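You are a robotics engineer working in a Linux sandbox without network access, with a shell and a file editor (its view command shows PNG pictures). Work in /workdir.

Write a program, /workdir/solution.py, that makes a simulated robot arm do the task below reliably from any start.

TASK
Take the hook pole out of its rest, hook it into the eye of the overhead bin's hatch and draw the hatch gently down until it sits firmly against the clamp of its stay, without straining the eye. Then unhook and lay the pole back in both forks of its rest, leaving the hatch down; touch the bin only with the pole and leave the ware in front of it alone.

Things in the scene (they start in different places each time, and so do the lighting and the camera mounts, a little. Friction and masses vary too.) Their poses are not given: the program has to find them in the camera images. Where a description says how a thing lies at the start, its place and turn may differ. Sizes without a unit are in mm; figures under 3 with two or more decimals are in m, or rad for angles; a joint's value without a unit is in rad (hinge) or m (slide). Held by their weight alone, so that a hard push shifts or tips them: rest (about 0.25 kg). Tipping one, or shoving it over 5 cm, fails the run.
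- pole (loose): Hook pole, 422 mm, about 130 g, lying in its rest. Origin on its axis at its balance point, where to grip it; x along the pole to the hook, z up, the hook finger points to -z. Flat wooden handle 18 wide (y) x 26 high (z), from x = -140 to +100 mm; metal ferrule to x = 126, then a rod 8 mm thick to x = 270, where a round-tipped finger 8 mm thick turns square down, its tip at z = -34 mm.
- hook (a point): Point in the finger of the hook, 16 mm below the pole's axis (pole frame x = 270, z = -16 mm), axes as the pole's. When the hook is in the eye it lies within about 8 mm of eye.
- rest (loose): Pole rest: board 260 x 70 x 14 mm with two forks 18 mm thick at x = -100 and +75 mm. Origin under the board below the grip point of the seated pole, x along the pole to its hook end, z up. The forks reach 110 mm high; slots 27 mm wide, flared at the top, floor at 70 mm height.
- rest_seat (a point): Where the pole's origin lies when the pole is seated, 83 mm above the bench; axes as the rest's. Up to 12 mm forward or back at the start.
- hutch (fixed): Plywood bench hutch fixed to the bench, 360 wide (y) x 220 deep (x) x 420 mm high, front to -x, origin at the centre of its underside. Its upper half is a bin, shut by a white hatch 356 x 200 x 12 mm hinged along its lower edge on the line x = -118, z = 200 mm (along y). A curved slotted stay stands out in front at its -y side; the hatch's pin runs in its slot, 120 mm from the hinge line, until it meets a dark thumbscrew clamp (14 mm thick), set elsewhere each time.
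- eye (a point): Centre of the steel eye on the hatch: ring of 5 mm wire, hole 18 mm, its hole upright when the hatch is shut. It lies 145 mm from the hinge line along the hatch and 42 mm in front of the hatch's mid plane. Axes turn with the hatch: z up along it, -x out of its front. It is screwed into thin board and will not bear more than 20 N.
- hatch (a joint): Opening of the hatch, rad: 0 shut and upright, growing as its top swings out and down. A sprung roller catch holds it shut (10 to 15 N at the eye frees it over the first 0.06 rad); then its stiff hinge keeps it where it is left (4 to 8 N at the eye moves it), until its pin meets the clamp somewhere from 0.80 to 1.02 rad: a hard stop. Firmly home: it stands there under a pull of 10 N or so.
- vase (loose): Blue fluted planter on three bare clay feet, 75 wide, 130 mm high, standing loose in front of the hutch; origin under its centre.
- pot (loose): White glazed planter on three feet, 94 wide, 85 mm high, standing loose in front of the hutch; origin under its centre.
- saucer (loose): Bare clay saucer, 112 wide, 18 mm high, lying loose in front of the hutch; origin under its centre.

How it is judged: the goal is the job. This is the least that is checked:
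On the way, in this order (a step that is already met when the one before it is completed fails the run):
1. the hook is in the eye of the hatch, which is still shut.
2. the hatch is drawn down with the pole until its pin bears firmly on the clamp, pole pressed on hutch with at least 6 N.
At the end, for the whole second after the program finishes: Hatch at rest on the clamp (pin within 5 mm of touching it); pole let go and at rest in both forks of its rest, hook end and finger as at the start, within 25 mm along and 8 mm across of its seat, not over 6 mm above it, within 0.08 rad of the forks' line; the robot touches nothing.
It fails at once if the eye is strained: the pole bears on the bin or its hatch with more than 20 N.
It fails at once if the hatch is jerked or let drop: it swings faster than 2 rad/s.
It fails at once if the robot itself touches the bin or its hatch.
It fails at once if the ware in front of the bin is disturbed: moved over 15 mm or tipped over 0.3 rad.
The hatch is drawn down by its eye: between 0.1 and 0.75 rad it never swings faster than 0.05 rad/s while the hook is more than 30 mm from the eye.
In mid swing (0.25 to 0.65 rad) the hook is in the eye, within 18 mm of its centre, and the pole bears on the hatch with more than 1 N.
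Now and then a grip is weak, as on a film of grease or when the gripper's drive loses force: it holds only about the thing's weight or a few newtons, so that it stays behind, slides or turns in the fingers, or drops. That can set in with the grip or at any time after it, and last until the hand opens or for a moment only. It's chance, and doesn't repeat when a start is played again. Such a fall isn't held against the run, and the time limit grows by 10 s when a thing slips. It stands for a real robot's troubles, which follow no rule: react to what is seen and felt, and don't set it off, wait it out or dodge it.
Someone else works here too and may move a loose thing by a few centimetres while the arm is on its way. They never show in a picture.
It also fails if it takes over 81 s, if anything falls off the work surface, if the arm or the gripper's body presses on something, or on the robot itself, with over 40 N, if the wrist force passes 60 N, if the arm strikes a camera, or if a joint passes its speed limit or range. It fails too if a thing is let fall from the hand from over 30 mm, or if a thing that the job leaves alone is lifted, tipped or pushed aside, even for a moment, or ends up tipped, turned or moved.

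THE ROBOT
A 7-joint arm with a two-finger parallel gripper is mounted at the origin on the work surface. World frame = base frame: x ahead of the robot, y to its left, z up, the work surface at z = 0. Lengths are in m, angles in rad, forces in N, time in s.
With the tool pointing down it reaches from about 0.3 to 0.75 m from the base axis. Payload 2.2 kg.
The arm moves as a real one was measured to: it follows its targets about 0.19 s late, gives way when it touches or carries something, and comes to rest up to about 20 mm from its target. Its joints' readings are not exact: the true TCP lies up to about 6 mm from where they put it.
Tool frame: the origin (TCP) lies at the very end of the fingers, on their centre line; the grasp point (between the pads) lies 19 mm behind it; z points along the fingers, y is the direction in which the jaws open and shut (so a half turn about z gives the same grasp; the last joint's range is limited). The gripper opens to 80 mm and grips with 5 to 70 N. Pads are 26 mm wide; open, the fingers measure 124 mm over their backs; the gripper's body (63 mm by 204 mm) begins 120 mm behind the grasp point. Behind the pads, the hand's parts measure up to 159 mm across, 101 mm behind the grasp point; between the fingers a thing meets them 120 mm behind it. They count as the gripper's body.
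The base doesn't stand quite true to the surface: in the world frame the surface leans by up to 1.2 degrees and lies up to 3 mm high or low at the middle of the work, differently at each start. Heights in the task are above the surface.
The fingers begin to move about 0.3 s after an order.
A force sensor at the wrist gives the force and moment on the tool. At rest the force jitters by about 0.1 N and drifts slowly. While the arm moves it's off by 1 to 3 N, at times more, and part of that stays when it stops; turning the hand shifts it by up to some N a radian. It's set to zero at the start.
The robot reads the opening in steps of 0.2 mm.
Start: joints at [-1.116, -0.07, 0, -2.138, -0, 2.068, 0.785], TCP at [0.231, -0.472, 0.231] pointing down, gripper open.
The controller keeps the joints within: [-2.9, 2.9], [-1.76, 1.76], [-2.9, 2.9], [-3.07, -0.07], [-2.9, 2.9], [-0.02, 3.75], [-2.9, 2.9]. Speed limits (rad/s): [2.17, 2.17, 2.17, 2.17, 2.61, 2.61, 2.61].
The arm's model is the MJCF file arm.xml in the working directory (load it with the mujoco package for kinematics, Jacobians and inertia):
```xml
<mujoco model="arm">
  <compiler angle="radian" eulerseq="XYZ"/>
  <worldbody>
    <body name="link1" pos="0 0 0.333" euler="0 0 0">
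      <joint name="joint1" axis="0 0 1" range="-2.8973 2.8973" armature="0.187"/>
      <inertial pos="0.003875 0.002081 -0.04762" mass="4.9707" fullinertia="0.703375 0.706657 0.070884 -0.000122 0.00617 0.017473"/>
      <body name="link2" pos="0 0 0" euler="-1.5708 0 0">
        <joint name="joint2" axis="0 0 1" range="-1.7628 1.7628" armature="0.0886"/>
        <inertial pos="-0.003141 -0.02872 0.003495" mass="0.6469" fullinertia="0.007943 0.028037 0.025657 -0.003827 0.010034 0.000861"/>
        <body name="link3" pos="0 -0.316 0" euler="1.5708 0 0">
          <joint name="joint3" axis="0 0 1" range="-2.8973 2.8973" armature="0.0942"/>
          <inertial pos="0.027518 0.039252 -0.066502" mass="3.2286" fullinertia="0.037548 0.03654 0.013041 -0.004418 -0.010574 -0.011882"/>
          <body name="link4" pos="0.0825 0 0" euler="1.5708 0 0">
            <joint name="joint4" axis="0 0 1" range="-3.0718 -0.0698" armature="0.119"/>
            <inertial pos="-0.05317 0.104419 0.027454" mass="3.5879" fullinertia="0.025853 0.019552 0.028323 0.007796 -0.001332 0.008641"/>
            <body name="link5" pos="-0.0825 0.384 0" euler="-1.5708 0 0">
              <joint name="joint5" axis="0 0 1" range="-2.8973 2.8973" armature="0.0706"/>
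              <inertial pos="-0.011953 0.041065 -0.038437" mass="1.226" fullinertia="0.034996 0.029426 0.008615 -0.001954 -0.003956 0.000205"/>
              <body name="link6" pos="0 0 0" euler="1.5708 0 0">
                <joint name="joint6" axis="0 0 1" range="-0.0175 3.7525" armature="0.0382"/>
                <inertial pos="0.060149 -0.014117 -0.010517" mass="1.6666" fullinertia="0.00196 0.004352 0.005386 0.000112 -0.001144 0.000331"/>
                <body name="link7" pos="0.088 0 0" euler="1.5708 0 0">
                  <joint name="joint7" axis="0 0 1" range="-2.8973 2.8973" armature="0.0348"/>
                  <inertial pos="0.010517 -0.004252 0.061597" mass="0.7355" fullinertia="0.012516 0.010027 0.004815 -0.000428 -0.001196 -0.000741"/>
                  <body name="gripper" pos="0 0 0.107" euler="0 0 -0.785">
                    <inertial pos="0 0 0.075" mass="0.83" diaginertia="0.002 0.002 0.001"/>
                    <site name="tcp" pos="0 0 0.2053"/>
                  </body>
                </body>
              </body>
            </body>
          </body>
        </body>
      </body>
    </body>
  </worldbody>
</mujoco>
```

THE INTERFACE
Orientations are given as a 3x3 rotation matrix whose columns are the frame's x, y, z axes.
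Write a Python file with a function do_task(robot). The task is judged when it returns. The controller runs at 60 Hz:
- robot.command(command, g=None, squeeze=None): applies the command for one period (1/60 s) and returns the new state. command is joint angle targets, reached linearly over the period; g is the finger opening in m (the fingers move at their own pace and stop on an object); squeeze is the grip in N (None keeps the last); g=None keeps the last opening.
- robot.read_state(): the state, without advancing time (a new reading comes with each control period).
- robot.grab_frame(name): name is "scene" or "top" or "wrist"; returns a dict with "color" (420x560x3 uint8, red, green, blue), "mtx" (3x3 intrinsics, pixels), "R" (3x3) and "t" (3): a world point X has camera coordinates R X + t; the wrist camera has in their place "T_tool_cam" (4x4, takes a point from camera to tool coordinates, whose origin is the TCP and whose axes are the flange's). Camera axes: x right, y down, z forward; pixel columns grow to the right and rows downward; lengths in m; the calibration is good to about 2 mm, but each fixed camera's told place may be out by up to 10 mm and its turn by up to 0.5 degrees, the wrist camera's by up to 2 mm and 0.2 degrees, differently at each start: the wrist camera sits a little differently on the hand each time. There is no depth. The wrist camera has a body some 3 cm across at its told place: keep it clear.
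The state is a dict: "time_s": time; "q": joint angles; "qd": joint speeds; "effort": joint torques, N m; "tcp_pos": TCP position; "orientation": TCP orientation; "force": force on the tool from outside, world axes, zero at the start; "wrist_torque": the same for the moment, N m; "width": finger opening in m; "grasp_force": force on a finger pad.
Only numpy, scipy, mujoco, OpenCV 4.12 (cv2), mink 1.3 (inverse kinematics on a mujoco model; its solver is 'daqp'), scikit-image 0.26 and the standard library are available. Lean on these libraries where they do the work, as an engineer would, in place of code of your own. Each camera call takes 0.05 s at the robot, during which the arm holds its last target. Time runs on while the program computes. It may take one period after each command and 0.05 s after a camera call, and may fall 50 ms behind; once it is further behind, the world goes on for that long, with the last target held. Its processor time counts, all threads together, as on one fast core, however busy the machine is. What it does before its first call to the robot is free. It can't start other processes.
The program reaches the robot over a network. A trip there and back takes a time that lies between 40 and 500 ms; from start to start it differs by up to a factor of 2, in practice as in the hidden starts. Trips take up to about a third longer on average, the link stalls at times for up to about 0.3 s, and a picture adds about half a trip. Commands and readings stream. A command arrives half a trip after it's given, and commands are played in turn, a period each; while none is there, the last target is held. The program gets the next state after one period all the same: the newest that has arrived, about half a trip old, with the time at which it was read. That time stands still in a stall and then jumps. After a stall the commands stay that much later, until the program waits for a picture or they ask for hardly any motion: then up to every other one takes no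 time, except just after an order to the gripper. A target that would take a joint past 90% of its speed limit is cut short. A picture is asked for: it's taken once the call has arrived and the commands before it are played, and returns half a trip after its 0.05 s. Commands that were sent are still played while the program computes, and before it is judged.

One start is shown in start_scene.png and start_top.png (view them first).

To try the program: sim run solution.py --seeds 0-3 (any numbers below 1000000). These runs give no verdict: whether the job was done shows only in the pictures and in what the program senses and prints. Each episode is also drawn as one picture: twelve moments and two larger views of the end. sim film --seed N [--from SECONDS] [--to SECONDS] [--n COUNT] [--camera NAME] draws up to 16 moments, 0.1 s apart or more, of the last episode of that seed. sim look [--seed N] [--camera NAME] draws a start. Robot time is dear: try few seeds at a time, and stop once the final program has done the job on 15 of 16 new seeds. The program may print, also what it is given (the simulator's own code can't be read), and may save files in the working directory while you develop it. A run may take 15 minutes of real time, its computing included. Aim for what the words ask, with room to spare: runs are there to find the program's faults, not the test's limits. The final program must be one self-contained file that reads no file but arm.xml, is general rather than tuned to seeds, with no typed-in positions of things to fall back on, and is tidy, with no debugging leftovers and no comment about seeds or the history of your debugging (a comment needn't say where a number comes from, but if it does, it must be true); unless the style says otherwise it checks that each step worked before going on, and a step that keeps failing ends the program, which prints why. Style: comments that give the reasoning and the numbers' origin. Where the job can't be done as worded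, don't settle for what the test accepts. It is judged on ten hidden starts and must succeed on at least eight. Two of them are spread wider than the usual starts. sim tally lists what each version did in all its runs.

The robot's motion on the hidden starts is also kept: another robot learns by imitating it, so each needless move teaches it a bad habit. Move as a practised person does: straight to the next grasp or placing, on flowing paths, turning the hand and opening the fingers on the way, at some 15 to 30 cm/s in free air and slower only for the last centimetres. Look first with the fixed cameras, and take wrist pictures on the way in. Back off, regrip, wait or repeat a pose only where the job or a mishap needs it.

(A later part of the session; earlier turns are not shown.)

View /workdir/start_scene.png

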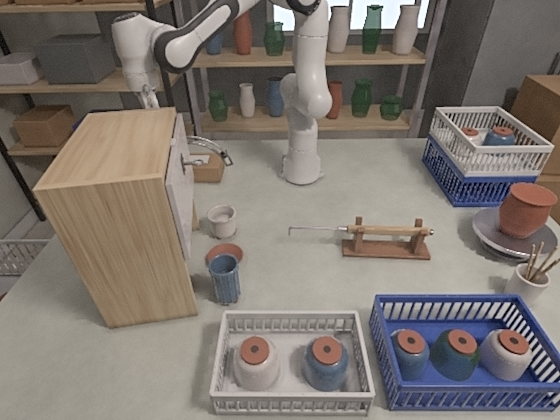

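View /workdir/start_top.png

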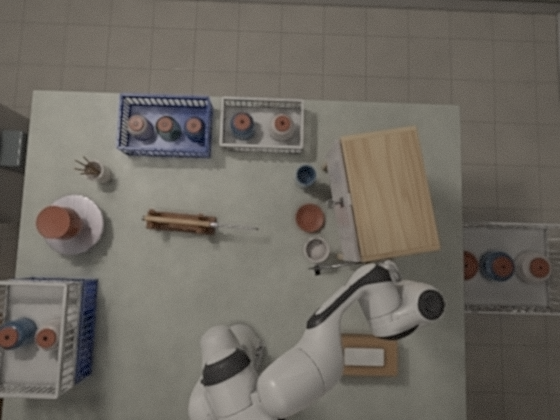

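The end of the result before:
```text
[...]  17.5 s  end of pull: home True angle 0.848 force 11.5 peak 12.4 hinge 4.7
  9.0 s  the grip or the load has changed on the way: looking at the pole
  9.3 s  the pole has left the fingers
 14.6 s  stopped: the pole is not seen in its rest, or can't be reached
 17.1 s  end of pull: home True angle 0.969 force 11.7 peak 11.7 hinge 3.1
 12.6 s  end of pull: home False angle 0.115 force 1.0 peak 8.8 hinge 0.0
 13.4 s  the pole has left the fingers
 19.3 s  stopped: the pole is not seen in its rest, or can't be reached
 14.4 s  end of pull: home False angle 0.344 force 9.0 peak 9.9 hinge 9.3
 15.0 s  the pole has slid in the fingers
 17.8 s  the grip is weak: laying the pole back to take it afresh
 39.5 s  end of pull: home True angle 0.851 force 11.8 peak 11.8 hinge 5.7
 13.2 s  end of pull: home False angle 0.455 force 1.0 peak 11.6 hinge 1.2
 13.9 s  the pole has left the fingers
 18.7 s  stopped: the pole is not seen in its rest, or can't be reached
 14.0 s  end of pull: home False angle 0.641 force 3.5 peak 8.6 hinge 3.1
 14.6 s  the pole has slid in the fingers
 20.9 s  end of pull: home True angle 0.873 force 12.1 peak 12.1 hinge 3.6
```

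```bash
cd /workdir; export OMP_NUM_THREADS=1; python dev/mysim.py "[(3,dict(fault=('grease',0,99,2.5))),(4,dict(fault=('grease',0,99,4.5))),(7,dict(fault=('grease',6.8,99,2.5)))]" 1 | grep -v opening | cut -c1-200
```

```text
3 {'fault': ('grease', 0, 99, 2.5)} BAD t 24.4 catch 12.5 hinge 3.0 stop 0.84 end -0.00 peak 2.6 firm 0.0 w 0.00 touch 0 knock 0.0 eye 0.4 mid 0.0 pole [   75.   113.   -74.    62.    -0. -1571.] rest
  0.2 s  way [-0.17  0.05 -0.  ] gap 0.011 0.015
  4.1 s  rest 1.00 moved [-6.4  0.9  0.5  2.2]
  4.1 s    lying 0.46 0.50 [ 1.8  0.6  0.  -2.9]
  5.4 s  rest 1.00 moved [ 0.1 -0.3 -0.1 -0.1]
  5.4 s    lying 0.50 0.00 [ 1.8  0.6 -0.  -0.2]
  5.4 s  grasp off [0.7 1.3 2.6 1.1 0.7 0.7]
  6.2 s  pull turn 0.00 pitch 0.5 gap 0.185
  8.9 s  pole [0.88 1.   1.   0.57 0.5  1.   1.  ] x [ 0.4 -0.5 -0.2  0.1 -1.6 -1.  -2.4  0. ] grip [ 0.9  0.  -2.   0.   0.7  0. ]
  8.9 s  find rest [1.0] [ 6. -0.  0. -0. -0.  0.]
  9.4 s  aimed [-2.   0.  -0.8]
 10.5 s  in [-0.1  0.6  0.5] F [0.  0.3 0.3]
 11.5 s  end of pull: home False angle 0.057 force 2.4 peak 2.5 hinge 0.0
 12.2 s  pole [0.92 1.   1.   0.62 0.   1.   1.  ] x [12.3 -8.5 40.3 -0.3 -1.5 -0.5 -0.1  0.1] grip [ 13.1   0.  -10.5   0.   40.9   0. ]
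 12.2 s  the pole has slid in the fingers
 13.7 s  pole [0.92 1.   1.   0.62 0.5  1.   1.  ] x [ -1.2  -0.2 -21.3  -0.2   0.1  -0.   -0.2   0. ] grip [ -7.6  -0.  -26.1   0.   78.7   0. ]
 13.7 s  the grip is weak: laying the pole back to take it afresh
 17.2 s  pole [0.11 0.5  0.   0.  ] x [-23.6  -2.7  -2.6  -0.    1.4   0.6   0.    0.1] grip [  23.3    0.   -53.9    0.  -452.6   -0. ]
 17.2 s  find rest [0.9489795918367347] [ 6. -0.  0. -2. -0.  0.]
 17.3 s  rest 1.00 moved [-0.   0.2  0.  -0.8]
 18.8 s  laid [-0.3  0.2 -2.   0.4  0.  -0.4] F [0.  0.1 1.4]
 20.7 s  rest 1.00 moved [ 0.9  0.5  0.1 -3.1]
 20.7 s    lying 0.00 0.45 [-24.  -0.   0.   0.]
 20.9 s  rest 1.00 moved [-0.   0.   0.  -0.1]
 20.9 s    lying 0.00 1.00 [-24.8   0.   -0.    0. ]
 21.0 s  find rest [1.0] [ 7. -0.  0. -4.  0. -0.]
 21.7 s  rest 1.00 moved [-0.2 -0.1  0.1  0.1]
 21.7 s    lying 0.00 1.00 [-29.5   0.    0.    0. ]
 21.9 s  find rest [1.0] [ 7. -0.  0. -4. -0. -0.]
 22.4 s  rest 1.00 moved [ 0.2  0.1 -0.2  0.2]
 22.4 s    lying 0.00 0.50 [-29.7   0.    0.    0. ]
 22.5 s  find rest [1.0] [ 7. -0.  0. -2.  0.  0.]
 23.0 s  rest 1.00 moved [-0.1 -0.   0.1  0.1]
 23.0 s    lying 0.00 0.50 [-29.4  -0.    0.   -0. ]
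 23.1 s  find rest [1.0] [ 7. -0.  0. -4.  0. -0.]
 23.4 s  stopped: the pole is not seen in its rest, or can't be reached

4 {'fault': ('grease', 0, 99, 4.5)} BAD t 27.6 catch 13.3 hinge 4.4 stop 0.84 end -0.00 peak 80.5 firm 0.0 w 0.01 touch 0 knock 0.0 eye 0.4 mid 0.0 pole [350.  96.  47. 212. 979.   2.] rest moved 0 ti
  0.3 s  way [-0.17 -0.05  0.24] gap 0.072 0.042
  4.4 s  rest 0.98 moved [-1.7 -2.8  0.4  3.6]
  4.4 s    lying 0.46 0.75 [ 6.3  0.6  0.  -2.7]
  5.8 s  rest 1.00 moved [-0.4 -0.8 -0.3  0.4]
  5.8 s    lying 0.50 0.00 [6.3 0.6 0.  0.1]
  5.8 s  grasp off [0.4 0.5 2.  5.2 3.8 0. ]
  6.6 s  pull turn 0.00 pitch 0.5 gap 0.050
  9.4 s  pole [1.   0.5  1.   0.56 0.5  1.   1.  ] x [ 0.7 -0.5 -3.1  2.  -1.7 -0.8 -1.8  0.1] grip [ 0.3  0.  -0.3  0.  -1.8  0. ]
  9.4 s  find rest [0.98989898989899] [ 2.  4.  0. -2.  0.  0.]
  9.9 s  aimed [-1.8  0.2  0.9]
 11.0 s  in [0.3 0.3 0.9] F [0.5 0.1 0.3]
 12.2 s  end of pull: home False angle 0.059 force 4.8 peak 4.8 hinge 0.0
 12.9 s  pole [0.97 0.5  1.   0.63 0.5  1.   0.  ] x [ 9.6 -4.9 28.5  0.3 -1.2 -0.2 -0.   0.1] grip [ 9.9  0.  -5.3  0.  26.8  0. ]
 12.9 s  the pole has slid in the fingers
 14.4 s  pole [0.95 0.5  1.   0.67 0.5  1.   1.  ] x [-2.5 -2.5 12.3  0.1  0.2 -0.3 -0.3 -0. ] grip [ 7.5  0.  -7.9  0.  39.1  0. ]
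 17.1 s  check 0.000 0.325
 17.1 s  end of pull: home False angle 0.325 force 6.1 peak 6.4 hinge 6.1
 17.8 s  pole [1.  0.5 1.  1.  0.  1.  1. ] x [-4.6 -0.6 17.5 -0.  -0.  -0.  -0.3 -0. ] grip [ 61.    0.  -22.6   0.  117.5  -0. ]
 17.8 s  the pole has slid in the fingers
 20.9 s  the pole has left the fingers
 23.6 s  rest 1.00 moved [ 0.5  0.8  0.2 -0.3]
 23.6 s    lying 0.00 0.50 [-23.  -0.   0.   0.]
 23.7 s  rest 1.00 moved [0.1 0.  0.  0.1]
 23.7 s    lying 0.00 1.00 [-23.2   0.    0.    0. ]
 23.9 s  find rest [1.0] [ 2.  3.  0. -1.  0. -0.]
 24.7 s  rest 1.00 moved [-0.1  0.1  0.1 -0.1]
 24.7 s    lying 0.00 0.50 [-29.3   0.   -0.    0. ]
 24.8 s  find rest [1.0] [ 2.  3.  0. -2. -0. -0.]
 25.5 s  rest 1.00 moved [-0.1 -0.1  0.  -0.1]
 25.5 s    lying 0.00 0.50 [-29.3   0.   -0.    0. ]
 25.6 s  find rest [1.0] [ 2.  4.  0. -1.  0. -0.]
 26.1 s  rest 1.00 moved [-0.  -0.   0.2  0.1]
 26.1 s    lying 0.00 0.50 [-29.6   0.    0.    0. ]
 26.2 s  find rest [1.0] [ 2.  4.  0. -1. -0.  0.]
 26.5 s  stopped: the pole is not seen in its rest, or can't be reached

7 {'fault': ('grease', 6.8, 99, 2.5)} BAD t 23.7 catch 12.9 hinge 4.2 stop 0.98 end 0.19 peak 13.4 firm 0.0 w 0.95 touch 0 knock 0.0 eye 0.8 mid 0.0 pole [ 410.  176.   40.  -34.  957. -207.] rest mov
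  0.3 s  way [-0.12 -0.01  0.  ] gap 0.074 0.048
  4.2 s  rest 0.99 moved [-2.3  3.6  0.2  2.4]
  4.2 s    lying 0.46 1.00 [-9.9  0.6  0.  -2.8]
  5.6 s  rest 1.00 moved [-0.8 -0.  -0.2  0.8]
  5.6 s    lying 0.50 0.00 [-9.9  0.5  0.  -0.3]
  5.6 s  grasp off [0.2 0.7 3.2 2.9 1.6 0.1]
  6.4 s  pull turn -0.05 pitch 0.5 gap 0.052
  9.3 s  pole [1.   0.5  1.   0.61 0.5  1.   1.  ] x [-0.5 -0.1 -1.8 -2.6  1.2 -0.6 -0.6 -0. ] grip [-0.9  0.  -1.3  0.  -0.4  0. ]
  9.3 s  find rest [1.0] [ 3. -4.  0. -1.  0.  0.]
  9.9 s  aimed [-1.9 -0.6  0.8]
 11.0 s  in [0.2 0.8 3.2] F [-0.1  0.3  0.4]
 13.6 s  check 0.192 0.416
 13.6 s  end of pull: home False angle 0.416 force 2.4 peak 12.9 hinge 2.3
 14.4 s  pole [1.   0.5  1.   0.94 0.   1.   1.  ] x [ 1.8  1.5  4.5 -0.5 -0.   0.  -0.1 -0. ] grip [ 37.4  -0.  -22.9   0.  104.5   0. ]
 14.4 s  the pole has slid in the fingers
 17.0 s  the pole has left the fingers
 19.9 s  rest 1.00 moved [ 0.8  0.1  0.2 -0.9]
 19.9 s    lying 0.00 0.49 [-25.9   0.    0.    0. ]
 20.0 s  rest 1.00 moved [ 0.   0.   0.1 -0.1]
 20.0 s    lying 0.00 1.00 [-26.1   0.   -0.    0. ]
 20.2 s  find rest [1.0] [ 2. -3.  0. -1. -0. -0.]
 20.9 s  rest 1.00 moved [-0.1  0.1  0.1  0.3]
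 20.9 s    lying 0.00 0.50 [-29.4   0.    0.    0. ]
 21.1 s  find rest [1.0] [ 3. -3.  0. -2.  0. -0.]
 21.6 s  rest 0.99 moved [ 0.1 -0.   0.   0.1]
 21.6 s    lying 0.00 0.50 [-29.6   0.    0.    0. ]
 21.8 s  find rest [1.0] [ 2. -3.  0. -2. -0. -0.]
 22.2 s  rest 1.00 moved [-0.1  0.1  0.1 -0.1]
 22.2 s    lying 0.00 0.50 [-29.5  -0.   -0.   -0. ]
 22.4 s  find rest [1.0] [ 3. -3.  0. -1. -0. -0.]
 22.7 s  stopped: the pole is not seen in its rest, or can't be reached
```

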